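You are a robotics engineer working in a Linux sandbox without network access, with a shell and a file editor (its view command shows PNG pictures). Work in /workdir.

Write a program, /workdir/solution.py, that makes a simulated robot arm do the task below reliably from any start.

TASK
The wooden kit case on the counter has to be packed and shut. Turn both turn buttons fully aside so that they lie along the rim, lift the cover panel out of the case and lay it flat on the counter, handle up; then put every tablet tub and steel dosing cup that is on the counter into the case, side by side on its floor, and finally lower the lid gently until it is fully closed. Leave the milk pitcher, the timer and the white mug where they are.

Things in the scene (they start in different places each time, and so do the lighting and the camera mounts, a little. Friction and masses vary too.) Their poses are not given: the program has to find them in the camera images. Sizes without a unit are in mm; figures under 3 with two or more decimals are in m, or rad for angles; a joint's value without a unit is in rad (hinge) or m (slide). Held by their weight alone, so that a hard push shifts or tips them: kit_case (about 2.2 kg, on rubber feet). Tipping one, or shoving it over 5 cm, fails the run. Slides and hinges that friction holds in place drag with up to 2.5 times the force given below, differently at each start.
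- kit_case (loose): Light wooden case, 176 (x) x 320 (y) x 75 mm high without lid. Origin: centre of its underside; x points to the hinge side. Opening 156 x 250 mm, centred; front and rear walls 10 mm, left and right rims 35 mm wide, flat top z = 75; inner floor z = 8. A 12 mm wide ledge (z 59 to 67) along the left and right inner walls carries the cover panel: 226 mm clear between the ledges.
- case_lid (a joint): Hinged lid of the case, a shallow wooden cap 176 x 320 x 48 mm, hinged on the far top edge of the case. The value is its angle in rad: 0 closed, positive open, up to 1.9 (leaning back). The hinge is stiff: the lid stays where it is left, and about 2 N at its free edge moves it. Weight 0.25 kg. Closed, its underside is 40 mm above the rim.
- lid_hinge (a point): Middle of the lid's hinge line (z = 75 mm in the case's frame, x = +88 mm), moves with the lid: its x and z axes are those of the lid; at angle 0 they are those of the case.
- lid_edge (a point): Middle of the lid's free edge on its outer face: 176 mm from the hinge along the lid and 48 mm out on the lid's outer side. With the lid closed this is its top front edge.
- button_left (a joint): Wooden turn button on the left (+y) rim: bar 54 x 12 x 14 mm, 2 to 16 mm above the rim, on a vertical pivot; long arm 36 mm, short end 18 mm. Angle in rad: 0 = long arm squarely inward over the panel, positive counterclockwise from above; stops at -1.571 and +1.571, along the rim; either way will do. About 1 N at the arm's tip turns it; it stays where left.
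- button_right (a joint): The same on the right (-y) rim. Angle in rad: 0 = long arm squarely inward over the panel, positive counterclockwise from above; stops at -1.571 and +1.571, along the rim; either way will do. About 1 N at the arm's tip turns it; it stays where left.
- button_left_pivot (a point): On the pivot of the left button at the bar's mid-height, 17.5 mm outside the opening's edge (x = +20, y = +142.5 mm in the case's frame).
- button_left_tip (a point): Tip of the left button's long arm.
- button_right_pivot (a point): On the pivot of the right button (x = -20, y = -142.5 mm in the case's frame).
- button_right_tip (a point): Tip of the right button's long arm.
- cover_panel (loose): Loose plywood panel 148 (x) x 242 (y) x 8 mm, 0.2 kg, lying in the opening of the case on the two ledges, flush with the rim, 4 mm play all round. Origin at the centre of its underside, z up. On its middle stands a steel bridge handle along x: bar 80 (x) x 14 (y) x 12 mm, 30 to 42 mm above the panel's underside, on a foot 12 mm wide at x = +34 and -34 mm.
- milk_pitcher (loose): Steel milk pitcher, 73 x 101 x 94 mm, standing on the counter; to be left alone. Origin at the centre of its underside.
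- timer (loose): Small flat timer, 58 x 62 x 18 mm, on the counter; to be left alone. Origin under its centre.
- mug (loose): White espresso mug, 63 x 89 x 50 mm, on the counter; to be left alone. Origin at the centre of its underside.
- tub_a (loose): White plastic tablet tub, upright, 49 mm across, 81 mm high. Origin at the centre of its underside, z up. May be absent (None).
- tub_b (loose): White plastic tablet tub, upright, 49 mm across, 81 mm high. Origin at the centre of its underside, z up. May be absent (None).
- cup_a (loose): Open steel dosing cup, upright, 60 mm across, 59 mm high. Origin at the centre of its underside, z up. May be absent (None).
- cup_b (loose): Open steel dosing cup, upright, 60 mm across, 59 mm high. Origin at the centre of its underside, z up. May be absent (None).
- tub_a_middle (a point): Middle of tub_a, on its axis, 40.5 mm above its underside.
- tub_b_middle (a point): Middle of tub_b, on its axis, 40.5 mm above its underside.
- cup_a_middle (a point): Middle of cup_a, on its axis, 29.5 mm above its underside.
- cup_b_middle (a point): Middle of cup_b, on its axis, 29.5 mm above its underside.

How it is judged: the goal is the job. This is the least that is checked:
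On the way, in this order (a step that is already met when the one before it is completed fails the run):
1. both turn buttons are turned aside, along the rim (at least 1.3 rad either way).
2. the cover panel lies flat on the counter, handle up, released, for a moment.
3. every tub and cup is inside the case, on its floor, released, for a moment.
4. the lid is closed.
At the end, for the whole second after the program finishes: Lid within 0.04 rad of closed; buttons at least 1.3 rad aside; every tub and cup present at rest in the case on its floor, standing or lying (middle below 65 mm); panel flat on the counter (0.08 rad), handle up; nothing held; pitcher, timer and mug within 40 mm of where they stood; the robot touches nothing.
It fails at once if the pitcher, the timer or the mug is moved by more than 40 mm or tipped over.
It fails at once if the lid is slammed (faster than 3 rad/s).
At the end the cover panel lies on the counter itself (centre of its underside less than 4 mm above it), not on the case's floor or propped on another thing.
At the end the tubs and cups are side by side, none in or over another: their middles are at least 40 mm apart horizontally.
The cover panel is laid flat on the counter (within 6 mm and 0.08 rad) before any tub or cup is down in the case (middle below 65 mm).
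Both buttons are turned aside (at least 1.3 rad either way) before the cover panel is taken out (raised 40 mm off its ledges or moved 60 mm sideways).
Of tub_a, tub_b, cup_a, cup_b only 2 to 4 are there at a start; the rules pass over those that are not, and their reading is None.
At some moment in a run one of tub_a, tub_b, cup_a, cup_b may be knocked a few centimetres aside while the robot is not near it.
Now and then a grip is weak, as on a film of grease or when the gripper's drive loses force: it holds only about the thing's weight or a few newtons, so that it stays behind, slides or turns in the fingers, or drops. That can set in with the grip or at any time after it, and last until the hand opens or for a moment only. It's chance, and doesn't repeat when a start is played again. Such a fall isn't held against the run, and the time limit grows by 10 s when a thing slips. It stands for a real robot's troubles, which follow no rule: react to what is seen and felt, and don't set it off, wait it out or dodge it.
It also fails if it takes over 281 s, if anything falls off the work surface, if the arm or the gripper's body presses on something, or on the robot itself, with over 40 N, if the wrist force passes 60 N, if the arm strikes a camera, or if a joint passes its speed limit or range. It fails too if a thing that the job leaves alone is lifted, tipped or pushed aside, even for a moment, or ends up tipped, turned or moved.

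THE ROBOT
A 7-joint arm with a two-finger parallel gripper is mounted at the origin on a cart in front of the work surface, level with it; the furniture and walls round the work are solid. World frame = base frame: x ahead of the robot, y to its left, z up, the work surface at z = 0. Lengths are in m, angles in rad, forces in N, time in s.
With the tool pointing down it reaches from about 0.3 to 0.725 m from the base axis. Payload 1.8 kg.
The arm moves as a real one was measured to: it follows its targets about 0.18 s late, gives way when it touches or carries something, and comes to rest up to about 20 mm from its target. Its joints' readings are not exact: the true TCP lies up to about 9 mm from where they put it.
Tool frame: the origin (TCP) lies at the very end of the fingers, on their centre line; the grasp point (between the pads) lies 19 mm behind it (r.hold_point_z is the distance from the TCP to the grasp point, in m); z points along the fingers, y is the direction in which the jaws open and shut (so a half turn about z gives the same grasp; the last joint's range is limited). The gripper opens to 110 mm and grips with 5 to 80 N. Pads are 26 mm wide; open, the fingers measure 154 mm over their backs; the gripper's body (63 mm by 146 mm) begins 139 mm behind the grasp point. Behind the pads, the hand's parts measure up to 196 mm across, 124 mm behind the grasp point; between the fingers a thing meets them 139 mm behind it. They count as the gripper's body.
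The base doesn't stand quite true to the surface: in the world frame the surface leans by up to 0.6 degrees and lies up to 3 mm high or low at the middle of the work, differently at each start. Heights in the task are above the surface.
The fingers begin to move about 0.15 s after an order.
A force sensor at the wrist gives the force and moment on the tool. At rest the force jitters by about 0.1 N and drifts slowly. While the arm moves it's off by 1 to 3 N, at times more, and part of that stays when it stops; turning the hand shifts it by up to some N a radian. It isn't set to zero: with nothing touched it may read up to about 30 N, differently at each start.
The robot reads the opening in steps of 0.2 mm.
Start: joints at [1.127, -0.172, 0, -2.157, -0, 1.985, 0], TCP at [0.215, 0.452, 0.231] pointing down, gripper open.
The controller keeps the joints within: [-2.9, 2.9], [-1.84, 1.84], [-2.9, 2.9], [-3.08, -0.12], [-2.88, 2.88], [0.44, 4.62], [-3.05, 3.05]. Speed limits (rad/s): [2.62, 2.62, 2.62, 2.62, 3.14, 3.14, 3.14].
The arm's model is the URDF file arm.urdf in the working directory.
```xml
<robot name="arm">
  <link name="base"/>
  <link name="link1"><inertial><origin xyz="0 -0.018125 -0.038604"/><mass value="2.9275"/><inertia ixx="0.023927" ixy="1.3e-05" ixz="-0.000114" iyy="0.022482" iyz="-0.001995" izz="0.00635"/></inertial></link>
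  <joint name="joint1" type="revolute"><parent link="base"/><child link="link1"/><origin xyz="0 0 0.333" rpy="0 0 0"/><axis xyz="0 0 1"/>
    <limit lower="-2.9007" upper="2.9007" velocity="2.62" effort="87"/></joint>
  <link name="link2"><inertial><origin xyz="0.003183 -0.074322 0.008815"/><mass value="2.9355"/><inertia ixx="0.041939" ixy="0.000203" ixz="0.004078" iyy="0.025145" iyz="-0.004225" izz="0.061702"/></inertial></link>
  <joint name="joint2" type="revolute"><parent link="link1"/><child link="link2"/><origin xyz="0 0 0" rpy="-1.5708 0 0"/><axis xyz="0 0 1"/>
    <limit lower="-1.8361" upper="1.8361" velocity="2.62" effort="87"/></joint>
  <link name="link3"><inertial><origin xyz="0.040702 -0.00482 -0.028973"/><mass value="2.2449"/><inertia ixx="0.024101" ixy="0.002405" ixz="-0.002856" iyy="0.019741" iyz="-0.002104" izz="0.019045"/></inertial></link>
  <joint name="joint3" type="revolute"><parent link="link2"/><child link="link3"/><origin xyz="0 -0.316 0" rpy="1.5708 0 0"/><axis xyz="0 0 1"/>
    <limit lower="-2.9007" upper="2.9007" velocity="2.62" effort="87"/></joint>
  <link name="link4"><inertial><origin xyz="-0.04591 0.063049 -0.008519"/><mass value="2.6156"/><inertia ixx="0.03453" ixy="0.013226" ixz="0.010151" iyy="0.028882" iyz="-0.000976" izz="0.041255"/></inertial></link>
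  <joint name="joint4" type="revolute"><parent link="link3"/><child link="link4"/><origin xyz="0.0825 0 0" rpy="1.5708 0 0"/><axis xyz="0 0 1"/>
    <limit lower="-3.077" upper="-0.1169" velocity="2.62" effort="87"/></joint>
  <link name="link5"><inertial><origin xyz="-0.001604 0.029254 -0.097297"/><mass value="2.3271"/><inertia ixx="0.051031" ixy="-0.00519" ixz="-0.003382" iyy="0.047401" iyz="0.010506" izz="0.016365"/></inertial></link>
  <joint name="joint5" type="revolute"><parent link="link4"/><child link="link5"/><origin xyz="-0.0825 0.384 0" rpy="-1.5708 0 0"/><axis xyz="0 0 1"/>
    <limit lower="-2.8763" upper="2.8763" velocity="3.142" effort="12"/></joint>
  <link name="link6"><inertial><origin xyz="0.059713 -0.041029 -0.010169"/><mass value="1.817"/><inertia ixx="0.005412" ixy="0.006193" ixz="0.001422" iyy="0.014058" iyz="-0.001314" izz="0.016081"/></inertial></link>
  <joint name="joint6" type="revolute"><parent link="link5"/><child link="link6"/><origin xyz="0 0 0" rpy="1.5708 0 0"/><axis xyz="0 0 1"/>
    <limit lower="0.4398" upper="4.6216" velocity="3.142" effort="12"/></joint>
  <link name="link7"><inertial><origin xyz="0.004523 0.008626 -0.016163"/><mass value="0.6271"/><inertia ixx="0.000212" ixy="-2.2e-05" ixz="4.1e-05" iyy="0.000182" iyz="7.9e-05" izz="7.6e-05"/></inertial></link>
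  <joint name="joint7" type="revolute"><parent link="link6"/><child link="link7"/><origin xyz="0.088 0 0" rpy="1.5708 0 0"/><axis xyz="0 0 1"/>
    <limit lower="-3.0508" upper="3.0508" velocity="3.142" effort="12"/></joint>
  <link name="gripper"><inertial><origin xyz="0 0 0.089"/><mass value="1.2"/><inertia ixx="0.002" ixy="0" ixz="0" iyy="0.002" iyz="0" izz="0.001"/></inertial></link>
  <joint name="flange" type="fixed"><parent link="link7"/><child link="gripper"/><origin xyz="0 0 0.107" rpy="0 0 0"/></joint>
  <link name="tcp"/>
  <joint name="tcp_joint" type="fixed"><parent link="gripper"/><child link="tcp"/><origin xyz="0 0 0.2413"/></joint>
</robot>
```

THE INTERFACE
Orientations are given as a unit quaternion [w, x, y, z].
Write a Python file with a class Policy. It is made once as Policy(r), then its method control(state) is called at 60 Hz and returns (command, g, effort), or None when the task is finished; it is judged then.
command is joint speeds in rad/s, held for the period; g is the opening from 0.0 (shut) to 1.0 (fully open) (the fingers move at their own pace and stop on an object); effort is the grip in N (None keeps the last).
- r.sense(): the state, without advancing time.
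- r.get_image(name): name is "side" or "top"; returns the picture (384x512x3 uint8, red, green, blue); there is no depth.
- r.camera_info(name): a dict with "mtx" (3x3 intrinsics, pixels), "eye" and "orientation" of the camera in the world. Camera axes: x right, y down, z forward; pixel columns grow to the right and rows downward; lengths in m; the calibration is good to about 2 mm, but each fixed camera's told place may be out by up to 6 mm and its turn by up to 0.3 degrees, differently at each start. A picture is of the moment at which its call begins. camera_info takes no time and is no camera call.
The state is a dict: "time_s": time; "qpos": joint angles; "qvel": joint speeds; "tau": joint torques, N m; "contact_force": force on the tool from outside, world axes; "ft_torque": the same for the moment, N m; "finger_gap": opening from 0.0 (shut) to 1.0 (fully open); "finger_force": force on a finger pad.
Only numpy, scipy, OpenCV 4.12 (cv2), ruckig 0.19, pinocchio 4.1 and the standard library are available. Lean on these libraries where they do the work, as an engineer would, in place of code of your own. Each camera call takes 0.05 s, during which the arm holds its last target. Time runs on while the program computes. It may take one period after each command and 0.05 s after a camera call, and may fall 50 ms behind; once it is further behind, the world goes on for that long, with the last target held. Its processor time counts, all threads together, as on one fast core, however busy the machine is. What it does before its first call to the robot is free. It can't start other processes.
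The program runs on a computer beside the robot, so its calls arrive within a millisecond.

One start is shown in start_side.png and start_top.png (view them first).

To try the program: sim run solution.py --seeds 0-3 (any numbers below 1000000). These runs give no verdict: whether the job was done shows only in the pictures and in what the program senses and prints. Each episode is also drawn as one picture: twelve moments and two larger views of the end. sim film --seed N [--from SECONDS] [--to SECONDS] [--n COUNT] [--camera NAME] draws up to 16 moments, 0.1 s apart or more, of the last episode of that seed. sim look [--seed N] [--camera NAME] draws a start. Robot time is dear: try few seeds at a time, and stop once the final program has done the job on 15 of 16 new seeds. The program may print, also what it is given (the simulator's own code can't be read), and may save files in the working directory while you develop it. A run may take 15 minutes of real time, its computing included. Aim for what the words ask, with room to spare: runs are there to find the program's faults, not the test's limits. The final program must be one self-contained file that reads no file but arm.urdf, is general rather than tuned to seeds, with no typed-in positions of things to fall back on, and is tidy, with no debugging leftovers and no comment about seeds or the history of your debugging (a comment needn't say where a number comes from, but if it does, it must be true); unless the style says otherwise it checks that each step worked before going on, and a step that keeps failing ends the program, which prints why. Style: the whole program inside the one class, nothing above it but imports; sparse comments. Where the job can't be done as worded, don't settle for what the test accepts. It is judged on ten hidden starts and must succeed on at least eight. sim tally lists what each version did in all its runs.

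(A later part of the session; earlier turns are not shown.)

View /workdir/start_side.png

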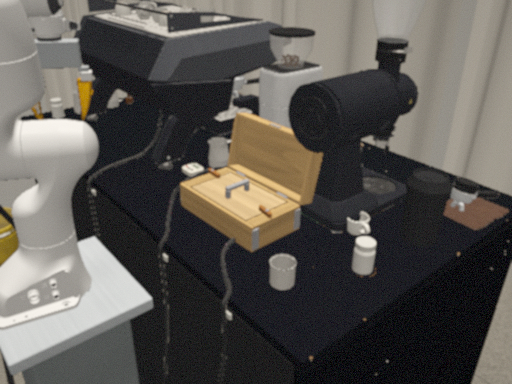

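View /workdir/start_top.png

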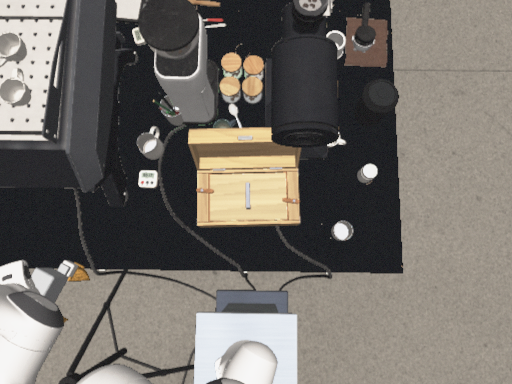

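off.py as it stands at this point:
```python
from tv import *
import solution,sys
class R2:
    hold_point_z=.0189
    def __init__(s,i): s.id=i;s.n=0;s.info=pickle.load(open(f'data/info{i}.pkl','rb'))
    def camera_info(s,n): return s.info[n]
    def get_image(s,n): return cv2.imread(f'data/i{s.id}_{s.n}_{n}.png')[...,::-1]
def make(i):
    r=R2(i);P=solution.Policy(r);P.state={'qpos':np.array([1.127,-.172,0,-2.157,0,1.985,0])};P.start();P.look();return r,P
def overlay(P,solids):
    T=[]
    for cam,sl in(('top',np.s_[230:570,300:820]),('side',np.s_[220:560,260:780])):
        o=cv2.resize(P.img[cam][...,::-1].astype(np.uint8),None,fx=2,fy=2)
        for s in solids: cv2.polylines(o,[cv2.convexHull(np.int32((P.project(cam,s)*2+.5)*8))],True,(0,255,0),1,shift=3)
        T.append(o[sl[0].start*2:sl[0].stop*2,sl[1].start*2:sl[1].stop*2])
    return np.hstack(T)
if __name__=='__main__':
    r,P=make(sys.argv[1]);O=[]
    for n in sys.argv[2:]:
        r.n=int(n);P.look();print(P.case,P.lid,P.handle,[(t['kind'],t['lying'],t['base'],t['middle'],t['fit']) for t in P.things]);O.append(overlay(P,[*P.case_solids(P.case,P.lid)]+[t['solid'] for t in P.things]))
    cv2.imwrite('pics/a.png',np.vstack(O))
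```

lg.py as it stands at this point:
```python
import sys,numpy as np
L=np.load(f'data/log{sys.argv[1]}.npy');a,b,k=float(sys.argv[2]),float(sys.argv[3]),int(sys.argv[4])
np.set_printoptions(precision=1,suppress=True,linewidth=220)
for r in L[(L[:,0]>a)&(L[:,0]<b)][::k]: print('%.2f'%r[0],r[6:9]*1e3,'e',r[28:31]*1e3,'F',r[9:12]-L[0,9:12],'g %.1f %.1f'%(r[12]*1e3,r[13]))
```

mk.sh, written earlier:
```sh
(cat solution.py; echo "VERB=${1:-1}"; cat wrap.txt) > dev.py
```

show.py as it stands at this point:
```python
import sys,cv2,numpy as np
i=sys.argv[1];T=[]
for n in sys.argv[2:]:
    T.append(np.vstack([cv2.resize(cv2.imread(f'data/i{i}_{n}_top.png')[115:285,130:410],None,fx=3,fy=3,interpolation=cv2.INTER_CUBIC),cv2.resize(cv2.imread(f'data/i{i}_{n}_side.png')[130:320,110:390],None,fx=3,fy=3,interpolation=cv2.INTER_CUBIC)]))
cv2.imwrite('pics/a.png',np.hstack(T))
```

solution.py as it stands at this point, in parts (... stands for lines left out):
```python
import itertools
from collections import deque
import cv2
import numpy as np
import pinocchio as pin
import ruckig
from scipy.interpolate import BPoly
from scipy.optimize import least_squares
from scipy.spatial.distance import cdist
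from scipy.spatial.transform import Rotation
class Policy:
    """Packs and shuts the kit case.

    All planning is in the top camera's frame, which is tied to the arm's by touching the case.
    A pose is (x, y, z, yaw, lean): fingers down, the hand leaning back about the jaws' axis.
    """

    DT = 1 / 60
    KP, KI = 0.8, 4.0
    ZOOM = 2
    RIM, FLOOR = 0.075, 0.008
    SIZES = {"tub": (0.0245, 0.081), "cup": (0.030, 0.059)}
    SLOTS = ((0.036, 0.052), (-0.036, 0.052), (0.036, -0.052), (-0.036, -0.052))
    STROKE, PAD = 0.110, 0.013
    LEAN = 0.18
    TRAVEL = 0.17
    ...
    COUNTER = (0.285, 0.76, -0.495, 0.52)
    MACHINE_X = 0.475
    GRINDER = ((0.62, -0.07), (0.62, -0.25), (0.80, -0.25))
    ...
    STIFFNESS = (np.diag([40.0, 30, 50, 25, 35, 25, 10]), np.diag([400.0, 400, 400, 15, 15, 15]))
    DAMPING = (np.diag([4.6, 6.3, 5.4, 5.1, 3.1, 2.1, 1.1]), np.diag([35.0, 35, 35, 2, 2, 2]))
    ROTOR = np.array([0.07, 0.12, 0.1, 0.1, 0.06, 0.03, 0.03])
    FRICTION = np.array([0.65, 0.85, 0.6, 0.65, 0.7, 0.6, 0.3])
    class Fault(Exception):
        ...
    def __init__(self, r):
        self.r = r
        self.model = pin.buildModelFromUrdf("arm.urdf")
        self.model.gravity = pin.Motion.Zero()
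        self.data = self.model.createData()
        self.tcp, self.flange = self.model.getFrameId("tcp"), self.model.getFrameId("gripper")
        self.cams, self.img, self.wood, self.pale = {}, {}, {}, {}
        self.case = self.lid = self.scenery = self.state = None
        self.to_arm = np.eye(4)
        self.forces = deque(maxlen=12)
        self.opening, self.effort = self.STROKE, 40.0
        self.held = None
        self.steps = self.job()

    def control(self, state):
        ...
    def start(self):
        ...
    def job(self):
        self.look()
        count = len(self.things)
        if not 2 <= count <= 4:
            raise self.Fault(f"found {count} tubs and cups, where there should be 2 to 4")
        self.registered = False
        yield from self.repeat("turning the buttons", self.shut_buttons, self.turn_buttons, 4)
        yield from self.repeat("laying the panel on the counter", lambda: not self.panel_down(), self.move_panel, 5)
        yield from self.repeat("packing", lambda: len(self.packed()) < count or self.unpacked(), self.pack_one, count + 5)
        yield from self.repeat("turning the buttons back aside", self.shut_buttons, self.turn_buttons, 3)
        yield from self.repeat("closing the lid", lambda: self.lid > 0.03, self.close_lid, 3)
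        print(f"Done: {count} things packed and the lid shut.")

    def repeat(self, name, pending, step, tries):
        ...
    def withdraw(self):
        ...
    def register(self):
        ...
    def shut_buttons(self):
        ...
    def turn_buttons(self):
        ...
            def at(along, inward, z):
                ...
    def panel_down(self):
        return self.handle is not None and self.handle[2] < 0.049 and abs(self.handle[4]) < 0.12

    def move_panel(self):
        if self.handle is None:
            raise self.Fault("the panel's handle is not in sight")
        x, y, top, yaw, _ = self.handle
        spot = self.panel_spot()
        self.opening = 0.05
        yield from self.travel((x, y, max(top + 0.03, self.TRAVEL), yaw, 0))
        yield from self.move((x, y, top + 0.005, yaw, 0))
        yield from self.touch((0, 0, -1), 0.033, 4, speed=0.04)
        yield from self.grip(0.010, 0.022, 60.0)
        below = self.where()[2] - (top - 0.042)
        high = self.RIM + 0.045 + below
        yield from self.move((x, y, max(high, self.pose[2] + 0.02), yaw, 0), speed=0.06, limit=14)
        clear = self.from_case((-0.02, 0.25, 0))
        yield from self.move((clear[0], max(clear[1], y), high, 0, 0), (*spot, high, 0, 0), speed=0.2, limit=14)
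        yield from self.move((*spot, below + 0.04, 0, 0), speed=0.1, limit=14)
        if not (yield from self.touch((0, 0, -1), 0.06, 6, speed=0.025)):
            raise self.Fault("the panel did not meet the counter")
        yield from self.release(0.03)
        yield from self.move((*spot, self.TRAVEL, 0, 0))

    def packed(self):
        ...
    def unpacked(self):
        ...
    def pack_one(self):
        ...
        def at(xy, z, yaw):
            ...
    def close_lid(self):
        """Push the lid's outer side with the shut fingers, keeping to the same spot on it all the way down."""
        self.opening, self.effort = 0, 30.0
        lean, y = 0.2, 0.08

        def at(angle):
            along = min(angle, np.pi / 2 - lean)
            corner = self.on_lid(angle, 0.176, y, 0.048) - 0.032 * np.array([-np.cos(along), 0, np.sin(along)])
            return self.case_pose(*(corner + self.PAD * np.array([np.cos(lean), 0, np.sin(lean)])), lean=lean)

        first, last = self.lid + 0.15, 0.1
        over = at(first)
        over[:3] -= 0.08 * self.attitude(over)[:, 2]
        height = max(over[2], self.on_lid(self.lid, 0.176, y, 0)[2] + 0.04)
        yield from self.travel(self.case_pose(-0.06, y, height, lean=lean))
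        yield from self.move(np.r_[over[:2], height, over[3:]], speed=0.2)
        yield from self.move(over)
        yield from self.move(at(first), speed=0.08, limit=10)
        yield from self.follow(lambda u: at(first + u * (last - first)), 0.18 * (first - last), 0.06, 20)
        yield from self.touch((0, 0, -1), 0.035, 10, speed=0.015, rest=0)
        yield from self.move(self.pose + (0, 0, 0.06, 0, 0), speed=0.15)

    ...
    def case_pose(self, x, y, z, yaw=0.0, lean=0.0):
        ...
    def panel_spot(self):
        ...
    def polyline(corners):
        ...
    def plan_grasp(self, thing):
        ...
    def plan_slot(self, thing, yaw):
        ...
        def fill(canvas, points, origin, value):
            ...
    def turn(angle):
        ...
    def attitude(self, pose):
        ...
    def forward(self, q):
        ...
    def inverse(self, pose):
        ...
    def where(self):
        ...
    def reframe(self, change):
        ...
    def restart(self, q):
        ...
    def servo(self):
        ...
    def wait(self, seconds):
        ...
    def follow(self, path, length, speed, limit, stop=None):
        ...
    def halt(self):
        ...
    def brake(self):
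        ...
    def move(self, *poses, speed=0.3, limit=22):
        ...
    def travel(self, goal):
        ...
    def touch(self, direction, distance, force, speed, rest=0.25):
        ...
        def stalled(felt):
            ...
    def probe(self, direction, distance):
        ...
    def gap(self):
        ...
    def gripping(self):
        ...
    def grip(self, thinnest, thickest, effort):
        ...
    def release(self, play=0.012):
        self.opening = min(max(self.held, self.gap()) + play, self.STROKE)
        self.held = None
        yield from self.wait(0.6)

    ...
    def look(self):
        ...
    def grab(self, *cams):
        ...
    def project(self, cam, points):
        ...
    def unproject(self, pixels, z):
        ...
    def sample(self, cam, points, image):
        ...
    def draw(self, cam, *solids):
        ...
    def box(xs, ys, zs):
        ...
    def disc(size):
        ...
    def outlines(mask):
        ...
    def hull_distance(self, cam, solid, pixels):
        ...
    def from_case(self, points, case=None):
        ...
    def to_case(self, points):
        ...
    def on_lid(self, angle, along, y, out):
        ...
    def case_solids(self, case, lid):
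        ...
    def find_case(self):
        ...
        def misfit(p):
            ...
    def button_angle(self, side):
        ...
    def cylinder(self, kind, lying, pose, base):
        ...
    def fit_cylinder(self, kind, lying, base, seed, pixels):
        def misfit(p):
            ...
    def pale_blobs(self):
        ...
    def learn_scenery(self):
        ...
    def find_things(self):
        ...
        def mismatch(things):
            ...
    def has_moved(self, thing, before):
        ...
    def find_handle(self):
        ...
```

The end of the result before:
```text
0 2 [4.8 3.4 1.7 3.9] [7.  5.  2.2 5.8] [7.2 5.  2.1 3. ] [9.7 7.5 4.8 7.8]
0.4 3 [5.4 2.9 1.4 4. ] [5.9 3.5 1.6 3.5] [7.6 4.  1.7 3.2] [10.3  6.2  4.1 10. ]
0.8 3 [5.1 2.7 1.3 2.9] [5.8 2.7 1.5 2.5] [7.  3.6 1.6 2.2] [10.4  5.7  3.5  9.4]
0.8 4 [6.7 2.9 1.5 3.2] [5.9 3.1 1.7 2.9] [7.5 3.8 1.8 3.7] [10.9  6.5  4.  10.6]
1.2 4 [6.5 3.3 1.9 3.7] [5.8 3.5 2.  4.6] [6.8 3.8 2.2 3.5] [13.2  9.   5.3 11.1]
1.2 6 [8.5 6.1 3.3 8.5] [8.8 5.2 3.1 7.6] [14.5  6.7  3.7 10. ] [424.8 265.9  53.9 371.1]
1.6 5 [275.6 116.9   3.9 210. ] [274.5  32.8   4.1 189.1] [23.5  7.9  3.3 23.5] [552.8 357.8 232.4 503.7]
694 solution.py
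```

```bash
cd /workdir; python3 - <<'E'
s=open('solution.py').read()
def rep(a,b):
    global s
    assert s.count(a)==1,a
    s=s.replace(a,b)
rep("KP, KI = 0.8, 4.0","KP, KI = 0.6, 2.5")
rep("        self.registered = False\n","")
rep("        self.held = None\n        self.steps","        self.held = None\n        self.registered = self.panel_felt_down = self.lid_felt_shut = False\n        self.steps")
rep("lambda: self.lid > 0.03,","lambda: self.lid > 0.15 or not self.lid_felt_shut,")
rep("        return self.handle is not None and self.handle[2] < 0.049 and abs(self.handle[4]) < 0.12","        return self.panel_felt_down and self.handle is not None and self.handle[2] < 0.056")
rep('''            raise self.Fault("the panel did not meet the counter")
''','''            raise self.Fault("the panel did not meet the counter")
        self.panel_felt_down = self.pose[2] < 0.042
''')
rep('''        yield from self.touch((0, 0, -1), 0.035, 10, speed=0.015, rest=0)
''','''        pressed = yield from self.touch((0, 0, -1), 0.035, 8, speed=0.015, rest=0)
        self.lid_felt_shut = pressed and self.pose[2] < at(0)[2] + 0.003
''')
open('solution.py','w').write(s)
E
sh mk.sh; time sim run dev.py --seeds 1-4
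```

```text
seed 1: ran (129.15 s, 1.35 s of it while the program computed)
  peaks (forces smoothed over 0.04 s; joint_speed as a share of its limit): {'wrist_N': 15.27, 'joint_speed': 0.38}
  printed:
    [ WARN:0@5.274] global loadsave.cpp:1063 imwrite_ Unsupported depth image for selected encoder is fallbacked to CV_8U.
    id 37219
    0.0 look 0 [ 0.48   0.035 -0.031] lid 1.798 btn -0.08 0.13 h [ 0.48   0.035  0.106 -0.03   0.   ] | cup b0.0 [ 0.527 -0.302] 0.97; tub b0.0 [ 0.465 -0.392] 1.00
    6.3   touch True [-29.4  70.2  80.8] gap 0.5
    10.8   touch True [-29.4 -69.8  80.8] gap 0.5
    11.8 frame [0.    0.    0.003] twist 0.0000 slope -0.0004
    16.6   touch True [ -90.4 -110.1   59.7] gap 0.5
    22.9   touch True [-89.2 109.4  59.6] gap 0.5
    29.6   touch True [-50.  166.3  60.1] gap 0.5
    30.6 frame [ 0.011 -0.007  0.003] twist -0.0051 slope -0.0004
    38.0   touch True [ -2.6 130.1  80.6] gap 0.5
    46.7   touch True [ -44.7 -132.4   80.3] gap 0.5
    51.3 look 1 [ 0.48   0.035 -0.031] lid 1.798 btn -1.55 1.52 h [ 0.48   0.035  0.106 -0.03   0.   ] | cup b0.0 [ 0.488 -0.244] 0.95; tub b0.0 [ 0.465 -0.392] 1.00
    56.9   touch False [ 0.3 -0.8 78. ] gap 49.9
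    65.7   touch True [-119.8  334.3   11.4] gap 11.2
    69.5 look 2 [ 0.48   0.035 -0.03 ] lid 1.799 btn -1.55 1.52 h [ 0.372  0.37   0.04  -0.     0.   ] | cup b0.0 [ 0.488 -0.244] 0.95; tub b0.0 [ 0.465 -0.392] 1.00
    69.5   slot [0.036 0.051] cup yaw -0.06
    75.9   touch False [  20.6 -278.1   22.8] gap 95.9
    84.7   touch True [40.4 51.1 30.8] gap 56.0
    89.3 look 3 [ 0.48   0.035 -0.03 ] lid 1.799 btn -1.55 1.52 h [ 0.372  0.37   0.04  -0.006  0.   ] | tub b0.008 [0.036 0.05 ] 0.79; tub b0.0 [ 0.465 -0.392] 1.00
    89.3   slot [-0.036  0.051] tub yaw -0.00
    96.1   touch False [   1.8 -427.5   22.7] gap 84.9
    104.8   touch True [-31.2  51.1  30.7] gap 46.3
    109.5 look 4 [ 0.48   0.035 -0.03 ] lid 1.799 btn -1.55 1.52 h [ 0.372  0.37   0.04  -0.001  0.   ] | tub b0.008 [0.036 0.05 ] 0.77; tub b0.008 [-0.031  0.053] 0.61
    124.0   touch True [-38.4  79.8 124.7] gap 0.5
    127.4 look 5 [ 0.48   0.034 -0.03 ] lid 0.049 btn 0.69 1.75 h [ 0.372  0.37   0.04  -0.001  0.   ] | 
    Done: 2 things packed and the lid shut.
seed 2: ran (182.32 s, 2.65 s of it while the program computed)
  peaks (forces smoothed over 0.04 s; joint_speed as a share of its limit): {'wrist_N': 13.73, 'joint_speed': 0.39}
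  printed:
    [ WARN:0@5.646] global loadsave.cpp:1063 imwrite_ Unsupported depth image for selected encoder is fallbacked to CV_8U.
    id 60695
    0.0 look 0 [ 0.486  0.    -0.12 ] lid 1.711 btn 0.06 0.10 h [ 0.486  0.003  0.108 -0.116  0.   ] | cup b0.0 [ 0.395 -0.302] 0.98; cup b0.0 [ 0.512 -0.305] 0.92; tub b0.0 [ 0.469 -0.379] 1.00; tub b0.0 [ 0.598 -0.38 ] 0.93
    6.6   touch True [-29.3  70.2  79.9] gap 0.5
    11.2   touch True [-29.5 -70.2  78.9] gap 0.5
    12.2 frame [0.    0.    0.002] twist 0.0000 slope 0.0071
    16.4   touch True [-101.  -110.1   59.7] gap 0.5
    22.2   touch True [-99.5 109.5  59.7] gap 0.5
    28.5   touch True [-50.1 172.3  60. ] gap 0.5
    29.5 frame [ 0.001 -0.001  0.002] twist -0.0069 slope 0.0071
    37.0   touch True [ -2.8 129.8  80.6] gap 0.5
    45.6   touch True [ -43.  -132.1   80.5] gap 0.5
    50.3 look 1 [ 0.486  0.    -0.12 ] lid 1.711 btn -1.62 1.50 h [ 0.486  0.003  0.108 -0.117  0.   ] | cup b0.0 [ 0.395 -0.302] 0.97; cup b0.0 [ 0.512 -0.305] 0.92; tub b0.0 [ 0.469 -0.38 ] 1.00; tub b0.0 [ 0.598 -0.38 ] 0.93
    56.1   touch False [-0.5  2.1 80. ] gap 49.9
    64.8   touch True [-154.5  353.6   12.4] gap 11.2
    68.6 look 2 [ 0.486  0.    -0.12 ] lid 1.710 btn -1.61 1.50 h [ 0.378  0.37   0.042 -0.008  0.   ] | cup b0.0 [ 0.367 -0.268] 0.93; cup b0.0 [ 0.512 -0.305] 0.92; tub b0.0 [ 0.469 -0.38 ] 1.00; tub b0.0 [ 0.598 -0.38 ] 0.93
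    68.6   slot [0.036 0.051] cup yaw -0.13
    75.3   touch False [ -82.7 -280.6   22.7] gap 95.9
    84.0   touch True [40.5 51.1 31.8] gap 55.7
    88.8 look 3 [ 0.486  0.    -0.12 ] lid 1.711 btn -1.61 1.50 h [ 0.378  0.369  0.042 -0.013  0.   ] | cup b0.0 [ 0.512 -0.305] 0.92; cup b0.008 [0.042 0.055] 0.63; tub b0.0 [ 0.469 -0.379] 1.00; tub b0.0 [ 0.598 -0.379] 0.93
    88.8   slot [-0.036  0.051] cup yaw 0.16
    95.4   touch False [  65.1 -299.3   22.7] gap 95.9
    97 s, packing: the grip slipped
    102.8 look 4 [ 0.486  0.    -0.12 ] lid 1.711 btn -1.62 1.50 h [ 0.378  0.369  0.042 -0.012  0.   ] | cup b0.0 [ 0.511 -0.295] 0.97; cup b0.008 [0.042 0.055] 0.63; tub b0.0 [ 0.469 -0.379] 1.00; tub b0.0 [ 0.598 -0.38 ] 0.93
    102.8   slot [-0.036  0.051] cup yaw 0.18
    109.4   touch False [  62.9 -289.1   22.7] gap 95.9
    118.1   touch True [-30.9  51.4  30.8] gap 55.2
    122.8 look 5 [ 0.486  0.    -0.12 ] lid 1.711 btn -1.61 1.50 h [ 0.378  0.37   0.042 -0.007  0.   ] | cup b0.008 [-0.031  0.055] 0.59; cup b0.008 [0.042 0.054] 0.65; tub b0.0 [ 0.469 -0.379] 1.00; tub b0.0 [ 0.598 -0.38 ] 0.93
    122.8   slot [ 0.036 -0.053] tub yaw -0.08
    129.8   touch False [  31.6 -379.2   22.7] gap 84.9
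    137.5   touch True [ 40.3 -53.5  30.8] gap 45.5
    142.6 look 6 [ 0.486  0.    -0.12 ] lid 1.711 btn -1.62 1.50 h [ 0.378  0.369  0.042 -0.019  0.   ] | cup b0.008 [-0.031  0.055] 0.59; cup b0.008 [0.042 0.055] 0.63; tub b0.0 [ 0.598 -0.379] 0.93; tub b0.008 [ 0.037 -0.051] 0.71
    142.6   slot [-0.036 -0.053] tub yaw -0.17
    149.5   touch False [ 160.1 -363.7   22.7] gap 84.9
    157.7   touch True [-32.1 -53.5  29.3] gap 45.5
    162.8 look 7 [ 0.486  0.    -0.12 ] lid 1.711 btn -1.62 1.50 h [ 0.378  0.369  0.042 -0.013  0.   ] | cup b0.008 [-0.031  0.055] 0.59; cup b0.008 [0.042 0.054] 0.65; tub b0.008 [ 0.037 -0.052] 0.69; tub b0.008 [-0.03  -0.051] 0.61
    177.1   touch True [-40.   79.9 123.3] gap 0.5
    180.6 look 8 [ 0.486  0.    -0.121] lid 0.041 btn -1.61 -0.52 h [ 0.378  0.369  0.042 -0.013  0.   ] | 
    Done: 4 things packed and the lid shut.
seed 3: ran (147.82 s, 1.68 s of it while the program computed)
  peaks (forces smoothed over 0.04 s; joint_speed as a share of its limit): {'wrist_N': 11.51, 'joint_speed': 0.39}
  printed:
    [ WARN:0@5.829] global loadsave.cpp:1063 imwrite_ Unsupported depth image for selected encoder is fallbacked to CV_8U.
    id 98771
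    0.0 look 0 [ 0.47  -0.009  0.026] lid 1.790 btn -0.29 -0.02 h [ 0.468 -0.009  0.108  0.023  0.   ] | cup b0.0 [ 0.401 -0.309] 1.00; tub b0.0 [ 0.509 -0.32 ] 1.00; tub b0.0 [ 0.474 -0.407] 1.00
    6.5   touch True [-29.6  70.1  76.3] gap 0.5
    11.3   touch True [-29.8 -70.6  75.9] gap 0.5
    12.3 frame [ 0.     0.    -0.001] twist 0.0000 slope 0.0028
    16.7   touch True [ -96.5 -110.    59.8] gap 0.5
    22.6   touch True [-94.6 110.1  59.7] gap 0.5
    28.6   touch True [-50.2 177.5  60.2] gap 0.5
    29.6 frame [ 0.005  0.004 -0.001] twist -0.0089 slope 0.0028
    36.9   touch True [ -2.  129.4  80.6] gap 0.5
    45.7   touch True [ -44.4 -132.7   80.4] gap 0.5
    50.4 look 1 [ 0.47  -0.008  0.025] lid 1.789 btn -1.54 1.57 h [ 0.468 -0.009  0.108  0.022  0.   ] | cup b0.0 [ 0.379 -0.24 ] 0.97; tub b0.0 [ 0.509 -0.32 ] 1.00; tub b0.0 [ 0.474 -0.407] 1.00
    56.1   touch False [-2.  -0.3 80. ] gap 49.9
    64.9   touch True [-90.5 369.6  11.7] gap 11.2
    68.7 look 2 [ 0.47  -0.008  0.025] lid 1.790 btn -1.54 1.57 h [0.374 0.356 0.038 0.001 0.   ] | cup b0.0 [ 0.379 -0.24 ] 0.88; tub b0.0 [ 0.509 -0.32 ] 1.00; tub b0.0 [ 0.474 -0.407] 1.00
    68.7   slot [0.036 0.051] cup yaw 0.33
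    75.2   touch False [ -93.6 -228.6   22.7] gap 95.9
    83.8   touch True [40.6 50.6 33.1] gap 56.0
    88.5 look 3 [ 0.47  -0.009  0.026] lid 1.790 btn -1.55 1.55 h [0.374 0.356 0.038 0.001 0.   ] | cup b0.008 [0.041 0.052] 0.58; tub b0.0 [ 0.509 -0.32 ] 1.00; tub b0.0 [ 0.474 -0.407] 1.00
    88.5   slot [-0.036  0.051] tub yaw 0.24
    95.1   touch False [  34.3 -312.    22.7] gap 84.9
    103.8   touch True [-30.9  50.9  29.9] gap 46.3
    108.5 look 4 [ 0.47  -0.009  0.026] lid 1.790 btn -1.55 1.55 h [0.374 0.356 0.038 0.001 0.   ] | cup b0.008 [0.041 0.052] 0.58; tub b0.0 [ 0.474 -0.407] 1.00; tub b0.008 [-0.031  0.052] 0.60
    108.5   slot [ 0.036 -0.053] tub yaw -0.01
    115.5   touch False [  -3.  -398.4   22.7] gap 84.9
    123.2   touch True [ 39.6 -55.2  30.9] gap 46.3
    128.2 look 5 [ 0.47  -0.009  0.026] lid 1.790 btn -1.55 1.55 h [ 0.374  0.356  0.038 -0.004  0.   ] | cup b0.008 [0.041 0.052] 0.58; tub b0.008 [-0.032  0.052] 0.60; tub b0.008 [ 0.036 -0.054] 0.64
    142.6   touch True [-37.9  80.  125.2] gap 0.5
    146.1 look 6 [ 0.47  -0.009  0.026] lid 0.016 btn -0.29 1.70 h [0.374 0.355 0.04  0.001 0.   ] | 
    Done: 3 things packed and the lid shut.
seed 4: ran (149.06 s, 1.84 s of it while the program computed)
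  peaks (forces smoothed over 0.04 s; joint_speed as a share of its limit): {'wrist_N': 11.0, 'joint_speed': 0.38}
  printed:
    [ WARN:0@5.870] global loadsave.cpp:1063 imwrite_ Unsupported depth image for selected encoder is fallbacked to CV_8U.
    id 22657
    0.0 look 0 [ 0.518  0.019 -0.123] lid 1.832 btn 0.01 0.30 h [ 0.517  0.02   0.108 -0.129  0.   ] | cup b0.0 [ 0.452 -0.379] 0.98; tub b0.0 [ 0.394 -0.298] 1.00; tub b0.0 [ 0.569 -0.371] 1.00
    6.3   touch True [-29.8  70.   83.5] gap 0.5
    10.6   touch True [-30.  -70.3  83.5] gap 0.5
    11.5 frame [0.    0.    0.006] twist 0.0000 slope -0.0002
    16.4   touch True [ -91.3 -110.1   59.5] gap 0.5
    22.7   touch True [-89.8 109.6  59.8] gap 0.5
    29.1   touch True [-49.9 170.4  59.9] gap 0.5
    30.1 frame [ 0.01  -0.004  0.006] twist -0.0070 slope -0.0002
    37.6   touch True [ -1.7 130.2  80.9] gap 0.5
    46.1   touch True [ -42.2 -131.4   80.5] gap 0.5
    50.8 look 1 [ 0.518  0.019 -0.123] lid 1.834 btn -1.56 1.48 h [ 0.518  0.019  0.11  -0.136  0.   ] | cup b0.0 [ 0.452 -0.379] 1.00; tub b0.0 [ 0.394 -0.298] 1.00; tub b0.0 [ 0.569 -0.371] 1.00
    56.5   touch False [-0.5  0.6 82. ] gap 49.9
    65.1   touch True [-189.5  329.    14.8] gap 11.2
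    68.9 look 2 [ 0.518  0.019 -0.123] lid 1.833 btn -1.56 1.48 h [ 0.375  0.365  0.044 -0.018  0.   ] | cup b0.0 [ 0.451 -0.379] 0.95; tub b0.0 [ 0.395 -0.298] 1.00; tub b0.0 [ 0.569 -0.371] 1.00
    68.9   slot [0.036 0.051] tub yaw -0.15
    75.6   touch False [ -80.6 -329.5   22.8] gap 84.9
    84.3   touch True [40.4 50.8 30.1] gap 46.3
    89.1 look 3 [ 0.518  0.019 -0.122] lid 1.833 btn -1.56 1.48 h [ 0.375  0.365  0.044 -0.018  0.   ] | cup b0.0 [ 0.451 -0.379] 0.95; tub b0.0 [ 0.569 -0.372] 1.00; tub b0.008 [0.041 0.052] 0.91
    89.1   slot [-0.036  0.051] tub yaw -0.08
    95.9   touch False [ 101.1 -381.2   22.7] gap 84.9
    104.7   touch True [-31.1  51.1  30. ] gap 46.3
    109.4 look 4 [ 0.518  0.019 -0.123] lid 1.831 btn -1.55 1.48 h [ 0.375  0.365  0.044 -0.017  0.   ] | cup b0.0 [ 0.452 -0.379] 1.00; tub b0.008 [-0.032  0.051] 0.80; tub b0.008 [0.041 0.052] 0.91
    109.4   slot [ 0.036 -0.053] cup yaw -0.10
    116.3   touch False [ -14.  -403.    22.7] gap 95.9
    124.1   touch True [ 41.1 -54.   30.1] gap 56.0
    129.1 look 5 [ 0.518  0.019 -0.123] lid 1.833 btn -1.56 1.48 h [ 0.375  0.365  0.044 -0.018  0.   ] | cup b0.008 [ 0.043 -0.053] 0.65; tub b0.008 [-0.032  0.051] 0.80; tub b0.008 [0.041 0.052] 0.89
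    143.9   touch True [-38.2  80.4 124.9] gap 0.5
    147.4 look 6 [ 0.518  0.019 -0.126] lid 0.031 btn -0.48 0.18 h [ 0.375  0.365  0.044 -0.017  0.   ] | 
    Done: 3 things packed and the lid shut.
seed 1 drawn, picture: /workdir/pics/film_33_1.png
seed 2 drawn, picture: /workdir/pics/film_33_2.png
seed 3 drawn, picture: /workdir/pics/film_33_3.png
seed 4 drawn, picture: /workdir/pics/film_33_4.png
4 run

real	4m10.425s
user	0m0.026s
sys	0m0.004s
```

```bash
cd /workdir; cat > z.py <<'E'
from off import *
O=[]
for i,n in (('60695',7),('22657',5),('98771',5)):
    r,P=make(i);r.n=n;P.look();row=[]
    for cam,z in(('top',.067),('side',.067)):
        X,Y=np.meshgrid(np.arange(.1,-.1,-.0004),np.arange(.15,-.15,-.0004),indexing='ij')
        o=P.sample(cam,P.from_case(np.stack([X,Y,0*X+z],-1)),P.img[cam])[...,::-1].astype(np.uint8).copy()
        for (x,y) in P.SLOTS: cv2.circle(o,(int((.15-y)/.0004),int((.1-x)/.0004)),75,(0,0,255))
        cv2.rectangle(o,(int(.025/.0004),int(.022/.0004)),(int(.275/.0004),int(.178/.0004)),(0,255,0))
        row.append(o)
    row.append(P.sample('top',P.from_case(np.stack([X,Y,0*X+z],-1)),P.pale['top']*255)[...,None].repeat(3,2)[:,60:560])
    O.append(np.hstack(row))
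cv2.imwrite('pics/a.png',np.vstack(O))
E
python3 z.py; python3 lg.py 60695 95 98.5 4;python3 lg.py 60695 72 86 20; python3 -c "
import numpy as np
for i in ('60695','22657','98771','37219'):
    L=np.load(f'data/log{i}.npy');e=np.linalg.norm(L[:,28:31],axis=1)*1e3;print(np.percentile(e,[50,90,99,100]))"
```

View /workdir/pics/a.png

```text
95.02 [ 514.7 -304.7   32.6] e [-0.2 -0.4  0.1] F [ 0.5 -0.3  0.8] g 95.9 0.0
95.08 [ 514.8 -304.6   28.1] e [-0.1 -0.3 -0. ] F [-0.8 -0.6 -0.1] g 95.9 0.0
95.15 [ 514.9 -304.5   24.6] e [-0.1 -0.2 -0.4] F [-0.  -0.4 -0.6] g 95.9 0.0
95.22 [ 514.9 -304.5   22.9] e [-0.  -0.2 -0.7] F [-0.5 -0.  -0.7] g 95.9 0.0
95.28 [ 514.9 -304.5   22.7] e [-0.  -0.1 -0.7] F [-0.5 -0.3  0.4] g 95.9 0.0
95.35 [ 515.  -304.6   22.7] e [ 0.1 -0.2 -0.7] F [-0.6 -0.1  0.1] g 95.9 0.0
95.42 [ 515.  -304.6   22.7] e [ 0.1 -0.2 -0.7] F [-0.5  0.1  0.1] g 95.9 0.0
95.48 [ 515.  -304.6   22.7] e [ 0.1 -0.2 -0.7] F [-0.5  0.1 -0. ] g 95.9 0.0
95.55 [ 515.  -304.6   22.7] e [ 0.1 -0.2 -0.7] F [-0.2 -0.1  0.2] g 95.9 0.0
95.62 [ 515.  -304.6   22.7] e [ 0.1 -0.2 -0.7] F [-0.3 -0.1  0.2] g 86.9 0.0
95.68 [ 515.  -304.6   22.7] e [ 0.1 -0.2 -0.7] F [-0.8 -1.5 -0.4] g 63.9 2.4
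95.75 [ 515.3 -304.7   22.9] e [ 0.4 -0.4 -0.5] F [-0.8 -0.4  0.2] g 55.8 40.0
95.82 [ 515.4 -304.7   22.9] e [ 0.4 -0.4 -0.5] F [-0.8 -0.1  0.7] g 55.8 40.0
95.88 [ 515.4 -304.7   22.8] e [ 0.4 -0.4 -0.6] F [-0.7 -0.5 -0. ] g 55.2 40.7
95.95 [ 515.4 -304.7   22.8] e [ 0.4 -0.3 -0.6] F [-0.7 -0.   0. ] g 57.5 4.0
96.02 [ 515.4 -304.6   22.8] e [ 0.5 -0.2 -0.6] F [-0.7 -0.2 -0.2] g 57.8 2.4
96.08 [ 515.4 -304.6   22.8] e [ 0.5 -0.2 -0.6] F [-0.8 -0.3 -0.1] g 57.8 2.3
96.15 [ 515.4 -304.6   22.8] e [ 0.5 -0.2 -0.6] F [-0.7 -0.2 -0.2] g 57.8 2.3
96.22 [ 515.4 -304.6   22.8] e [ 0.5 -0.2 -0.6] F [-0.5 -0.3 -0.2] g 57.8 2.3
96.28 [ 515.4 -304.6   22.9] e [ 0.5 -0.2 -0.6] F [-0.7 -0.3 -0.2] g 57.8 2.3
96.35 [ 515.4 -304.6   22.8] e [ 0.5 -0.2 -0.8] F [-0.6 -0.3 -0.1] g 57.8 2.3
96.42 [ 515.5 -304.6   23.3] e [ 0.6 -0.3 -1.7] F [-0.3 -0.7 -1.5] g 57.8 2.3
96.48 [ 515.7 -304.1   26.1] e [ 0.7  0.2 -2.7] F [-0.4 -0.  -2.1] g 57.8 2.3
96.55 [ 515.7 -303.4   32.4] e [ 0.8  0.9 -3.2] F [-1.  -0.5 -1.7] g 57.8 2.3
96.62 [ 515.7 -303.    41.8] e [ 0.8  1.3 -2.6] F [ 0.9  0.9 -0.7] g 57.8 2.3
96.68 [ 515.6 -303.3   53.1] e [ 0.7  1.1 -1.2] F [-0.   1.2  0.3] g 57.5 2.2
96.75 [ 515.6 -303.9   64.7] e [0.7 0.4 0.3] F [-0.2  0.1  0.7] g 41.6 0.0
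96.82 [ 515.5 -304.7   75.9] e [ 0.6 -0.4 -1. ] F [ 0.3 -0.6  0.9] g 10.2 0.0
96.88 [ 515.4 -305.1   85.6] e [ 0.5 -0.8  8.7] F [ 0.1 -1.   2.7] g 2.5 0.0
96.95 [ 515.9 -305.5   90.8] e [ 1.  -1.2 13.9] F [-0.8 -0.2  1.8] g 0.7 0.0
97.02 [ 515.8 -305.2   90.7] e [ 0.9 -0.9 13.8] F [-0.3 -0.8  0.9] g 0.5 0.0
97.08 [ 514.1 -303.8   86.9] e [-0.8  0.5 10. ] F [-0.4 -0.4  0.8] g 0.5 0.0
97.15 [ 512.  -302.1   81.7] e [-2.9  2.2  4.8] F [ 0.2  0.5 -0.3] g 0.5 0.0
97.22 [ 510.4 -300.8   76.9] e [-4.5  3.5  0.1] F [-0.2 -1.1 -0.4] g 0.5 0.0
97.28 [ 509.4 -300.2   73.9] e [-5.5  4.2 -2.9] F [-0.4 -0.8 -0.3] g 0.5 0.0
97.35 [ 509.6 -300.4   73.2] e [-5.4  3.9 -3.6] F [ 0.1 -0.7 -0.9] g 5.3 0.0
97.42 [ 510.7 -301.5   73.9] e [-4.2  2.8 -2.9] F [-0.8 -0.7 -0.1] g 26.3 0.0
97.48 [ 512.  -302.6   74.7] e [-3.   1.7 -2.1] F [-0.3  0.1  0. ] g 52.4 0.0
97.55 [ 512.8 -303.3   75.4] e [-2.1  1.  -1.5] F [-0.2 -0.2 -0.2] g 65.5 0.0
97.62 [ 513.2 -303.5   75.6] e [-1.7  0.8 -1.2] F [-0.5 -0.4 -0.2] g 68.8 0.0
97.68 [ 513.3 -303.6   75.7] e [-1.6  0.7 -1.2] F [-0.4 -0.3 -0.1] g 69.5 0.0
97.75 [ 513.4 -303.6   75.8] e [-1.5  0.7 -1.1] F [-0.7 -0.4 -0.1] g 69.8 0.0
97.82 [ 513.6 -303.7   75.9] e [-1.3  0.6 -1. ] F [-0.5 -0.2 -0. ] g 69.8 0.0
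97.88 [ 513.9 -303.9   76. ] e [-1.   0.4 -1. ] F [-0.8 -0.5 -0.3] g 69.8 0.0
97.95 [ 514.2 -304.1   76.5] e [-0.7  0.2 -1.4] F [-0.6 -0.1 -1.3] g 69.8 0.0
98.02 [ 515.  -304.7   78.8] e [ 0.1 -0.4 -2.1] F [-0.6 -0.4 -1.5] g 69.8 0.0
98.08 [ 516.8 -305.9   83.6] e [ 1.9 -1.5 -2.6] F [ 0.2 -1.  -1. ] g 69.8 0.0
98.15 [ 518.7 -307.1   90.1] e [ 3.8 -2.8 -2.6] F [-0.5 -1.3  0.1] g 69.8 0.0
98.22 [ 519.2 -307.    96.7] e [ 4.3 -2.7 -2.6] F [ 0.3 -0.2 -0.3] g 69.8 0.0
98.28 [ 518.6 -305.9  103.5] e [ 3.6 -1.5 -2.6] F [ 0.1 -1.2  0.9] g 69.8 0.0
98.35 [ 517.9 -304.7  110.6] e [ 3.  -0.4 -2.1] F [-0.5  0.1 -0.8] g 69.8 0.0
98.42 [ 517.5 -304.1  118. ] e [ 2.6  0.2 -1.4] F [ 0.7 -0.7 -1. ] g 69.8 0.0
98.48 [ 517.4 -304.1  125.4] e [ 2.5  0.3 -0.6] F [-1.4 -0.4  1.1] g 69.8 0.0
72.02 [ 364.9 -198.6  176.6] e [-0.3 -0.5  0.8] F [ 0.4  0.5 -1.2] g 95.9 0.0
72.35 [ 369.1 -258.   155.9] e [-0.4 -1.2 -0.3] F [ 0.  -1.7  0.8] g 95.9 0.0
72.68 [ 370.5 -268.9  151.6] e [ 0.1 -0.6  0.2] F [-0.4  0.1 -0.2] g 95.9 0.0
73.17 [ 370.5 -268.9  150.5] e [ 0.1 -0.6  0.6] F [-0.5 -0.1  0.9] g 95.9 0.0
73.50 [ 369.7 -269.   127.9] e [-0.7 -0.6 -0.4] F [-0.9  0.1  1. ] g 95.9 0.0
73.83 [ 370.6 -268.6  105.5] e [ 0.2 -0.3  0.6] F [-1.  -1.2  1.1] g 95.9 0.0
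74.17 [ 370.3 -268.4   81.5] e [-0.1 -0.1 -0. ] F [ 0.1 -0.7 -0.1] g 95.9 0.0
74.50 [ 370.5 -268.5   58.5] e [ 0.2 -0.1  0.3] F [-1.7 -0.3 -0.2] g 95.9 0.0
74.83 [ 370.5 -268.3   35. ] e [0.1 0.  0.1] F [ 0.2  0.6 -0.1] g 95.9 0.0
75.17 [ 370.6 -268.3   22.8] e [ 0.3  0.  -0.6] F [-0.5 -0.5  0.1] g 95.9 0.0
75.50 [ 370.6 -268.3   22.8] e [ 0.3  0.  -0.6] F [-0.5 -0.5  0.1] g 76.2 0.0
75.83 [ 371.  -268.5   22.9] e [ 0.6 -0.2 -0.5] F [-1.  -0.2  0.9] g 55.7 40.0
76.17 [ 370.9 -268.5   22.9] e [ 0.5 -0.2 -0.5] F [-1.  -0.3  0.8] g 55.7 40.0
76.50 [ 370.  -266.3   46.6] e [-0.4  2.  -2.7] F [-1.1 -0.3 -1.5] g 55.7 40.0
76.83 [ 369.7 -267.9   99.7] e [-0.7  0.4  0.3] F [-1.  -0.7 -1. ] g 55.7 40.0
77.17 [ 369.9 -267.6  141.3] e [-0.5  0.7  0.3] F [-0.4 -0.7  0.4] g 55.7 40.0
77.50 [ 370.  -268.1  144.4] e [-0.4  0.2  1. ] F [-0.2 -0.3 -1. ] g 55.7 40.0
77.83 [ 372.5 -265.9  143.6] e [-2.7 -0.   0.2] F [-0.8 -0.3 -1.7] g 55.7 40.0
78.17 [ 391.2 -253.5  142.7] e [ 0.1  0.4 -0.7] F [-0.4 -0.5 -0.5] g 55.7 40.0
78.50 [ 407.4 -235.6  143.5] e [-0.5 -0.3  0.1] F [-0.2  0.1 -2.1] g 55.7 40.0
78.83 [ 425.1 -210.4  143.2] e [-0.1 -0.  -0.2] F [-0.4  1.  -0.4] g 55.7 40.0
79.17 [ 442.9 -179.4  143.4] e [-0.1 -0.2 -0. ] F [ 0.6 -1.2 -1.3] g 55.7 40.0
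79.50 [ 461.1 -141.9  143.4] e [-0.1 -0.1 -0. ] F [-0.3 -0.3 -1.2] g 55.7 40.0
79.83 [480.  -98.1 143.4] e [-0.1 -0.1  0. ] F [-0.3 -0.4 -1.3] g 55.7 40.0
80.17 [499.4 -47.9 143.5] e [ 0.  -0.2  0.1] F [-1.3 -1.2 -2.5] g 55.7 40.0
80.50 [519.9   8.7 143.4] e [ 0.8 -0.  -0. ] F [-0.3 -2.3 -0.6] g 55.7 40.0
80.83 [532.2  47.7 143.6] e [0.9 1.9 0.2] F [ 0.1  0.7 -0.6] g 55.7 40.0
81.17 [532.1  46.4 143.5] e [0.7 0.1 0.1] F [-0.7 -0.3 -1. ] g 55.7 40.0
81.50 [531.7  46.4 142.6] e [0.3 0.  0.6] F [-0.2  0.2 -0.6] g 55.7 40.0
81.83 [530.7  46.8 127.6] e [-0.8  0.5 -0.1] F [-0.5 -0.6 -1.1] g 55.7 40.0
82.17 [531.4  46.5 113. ] e [-0.1  0.2  0.4] F [-0.7 -0.4 -0.8] g 55.7 40.0
82.50 [531.5  44.7  97.7] e [ 0.  -1.6  0. ] F [-1.6 -0.7 -1.3] g 55.7 40.0
82.83 [531.7  45.2  82.9] e [ 0.2 -1.1  0.2] F [-0.7  0.  -0.8] g 55.7 40.0
83.17 [531.6  45.8  67.8] e [ 0.1 -0.5  0.1] F [-1.  -0.4 -0.7] g 55.7 40.0
83.50 [531.6  46.1  52.8] e [ 0.2 -0.2  0.2] F [ 0.2  0.2 -1.1] g 55.7 40.0
83.83 [531.6  46.1  37.8] e [ 0.2 -0.2  0.1] F [-0.5  0.  -1.2] g 55.7 40.0
84.17 [534.3  46.3  31.8] e [1.7 0.  0. ] F [-0.6  0.1  2.7] g 57.3 3.7
84.50 [534.3  46.5  31.8] e [1.7 0.2 0. ] F [-0.3 -0.3  0.1] g 67.7 0.0
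84.83 [531.7  45.9  32.6] e [-0.9 -0.4 -2.2] F [-0.8  0.3 -2.9] g 67.7 0.0
85.17 [534.1  45.9  80.5] e [ 1.9 -0.4  2.7] F [-0.3  0.1 -0. ] g 67.7 0.0
85.50 [530.4  46.4 126.1] e [-1.4  0.1 -1.6] F [-0.9 -0.4 -0.2] g 67.7 0.0
85.83 [531.2  46.4 171.3] e [-0.3  0.1  2.2] F [-0.7 -0.4  1.5] g 67.7 0.0
[ 1.14970213  2.61717737  5.38854027 14.58184052]
[1.14788437 2.43368034 4.77217024 7.06921148]
[1.10230148 2.47057943 5.13847494 8.19108677]
[1.1750474  2.87375135 5.82323433 8.44760227]
```

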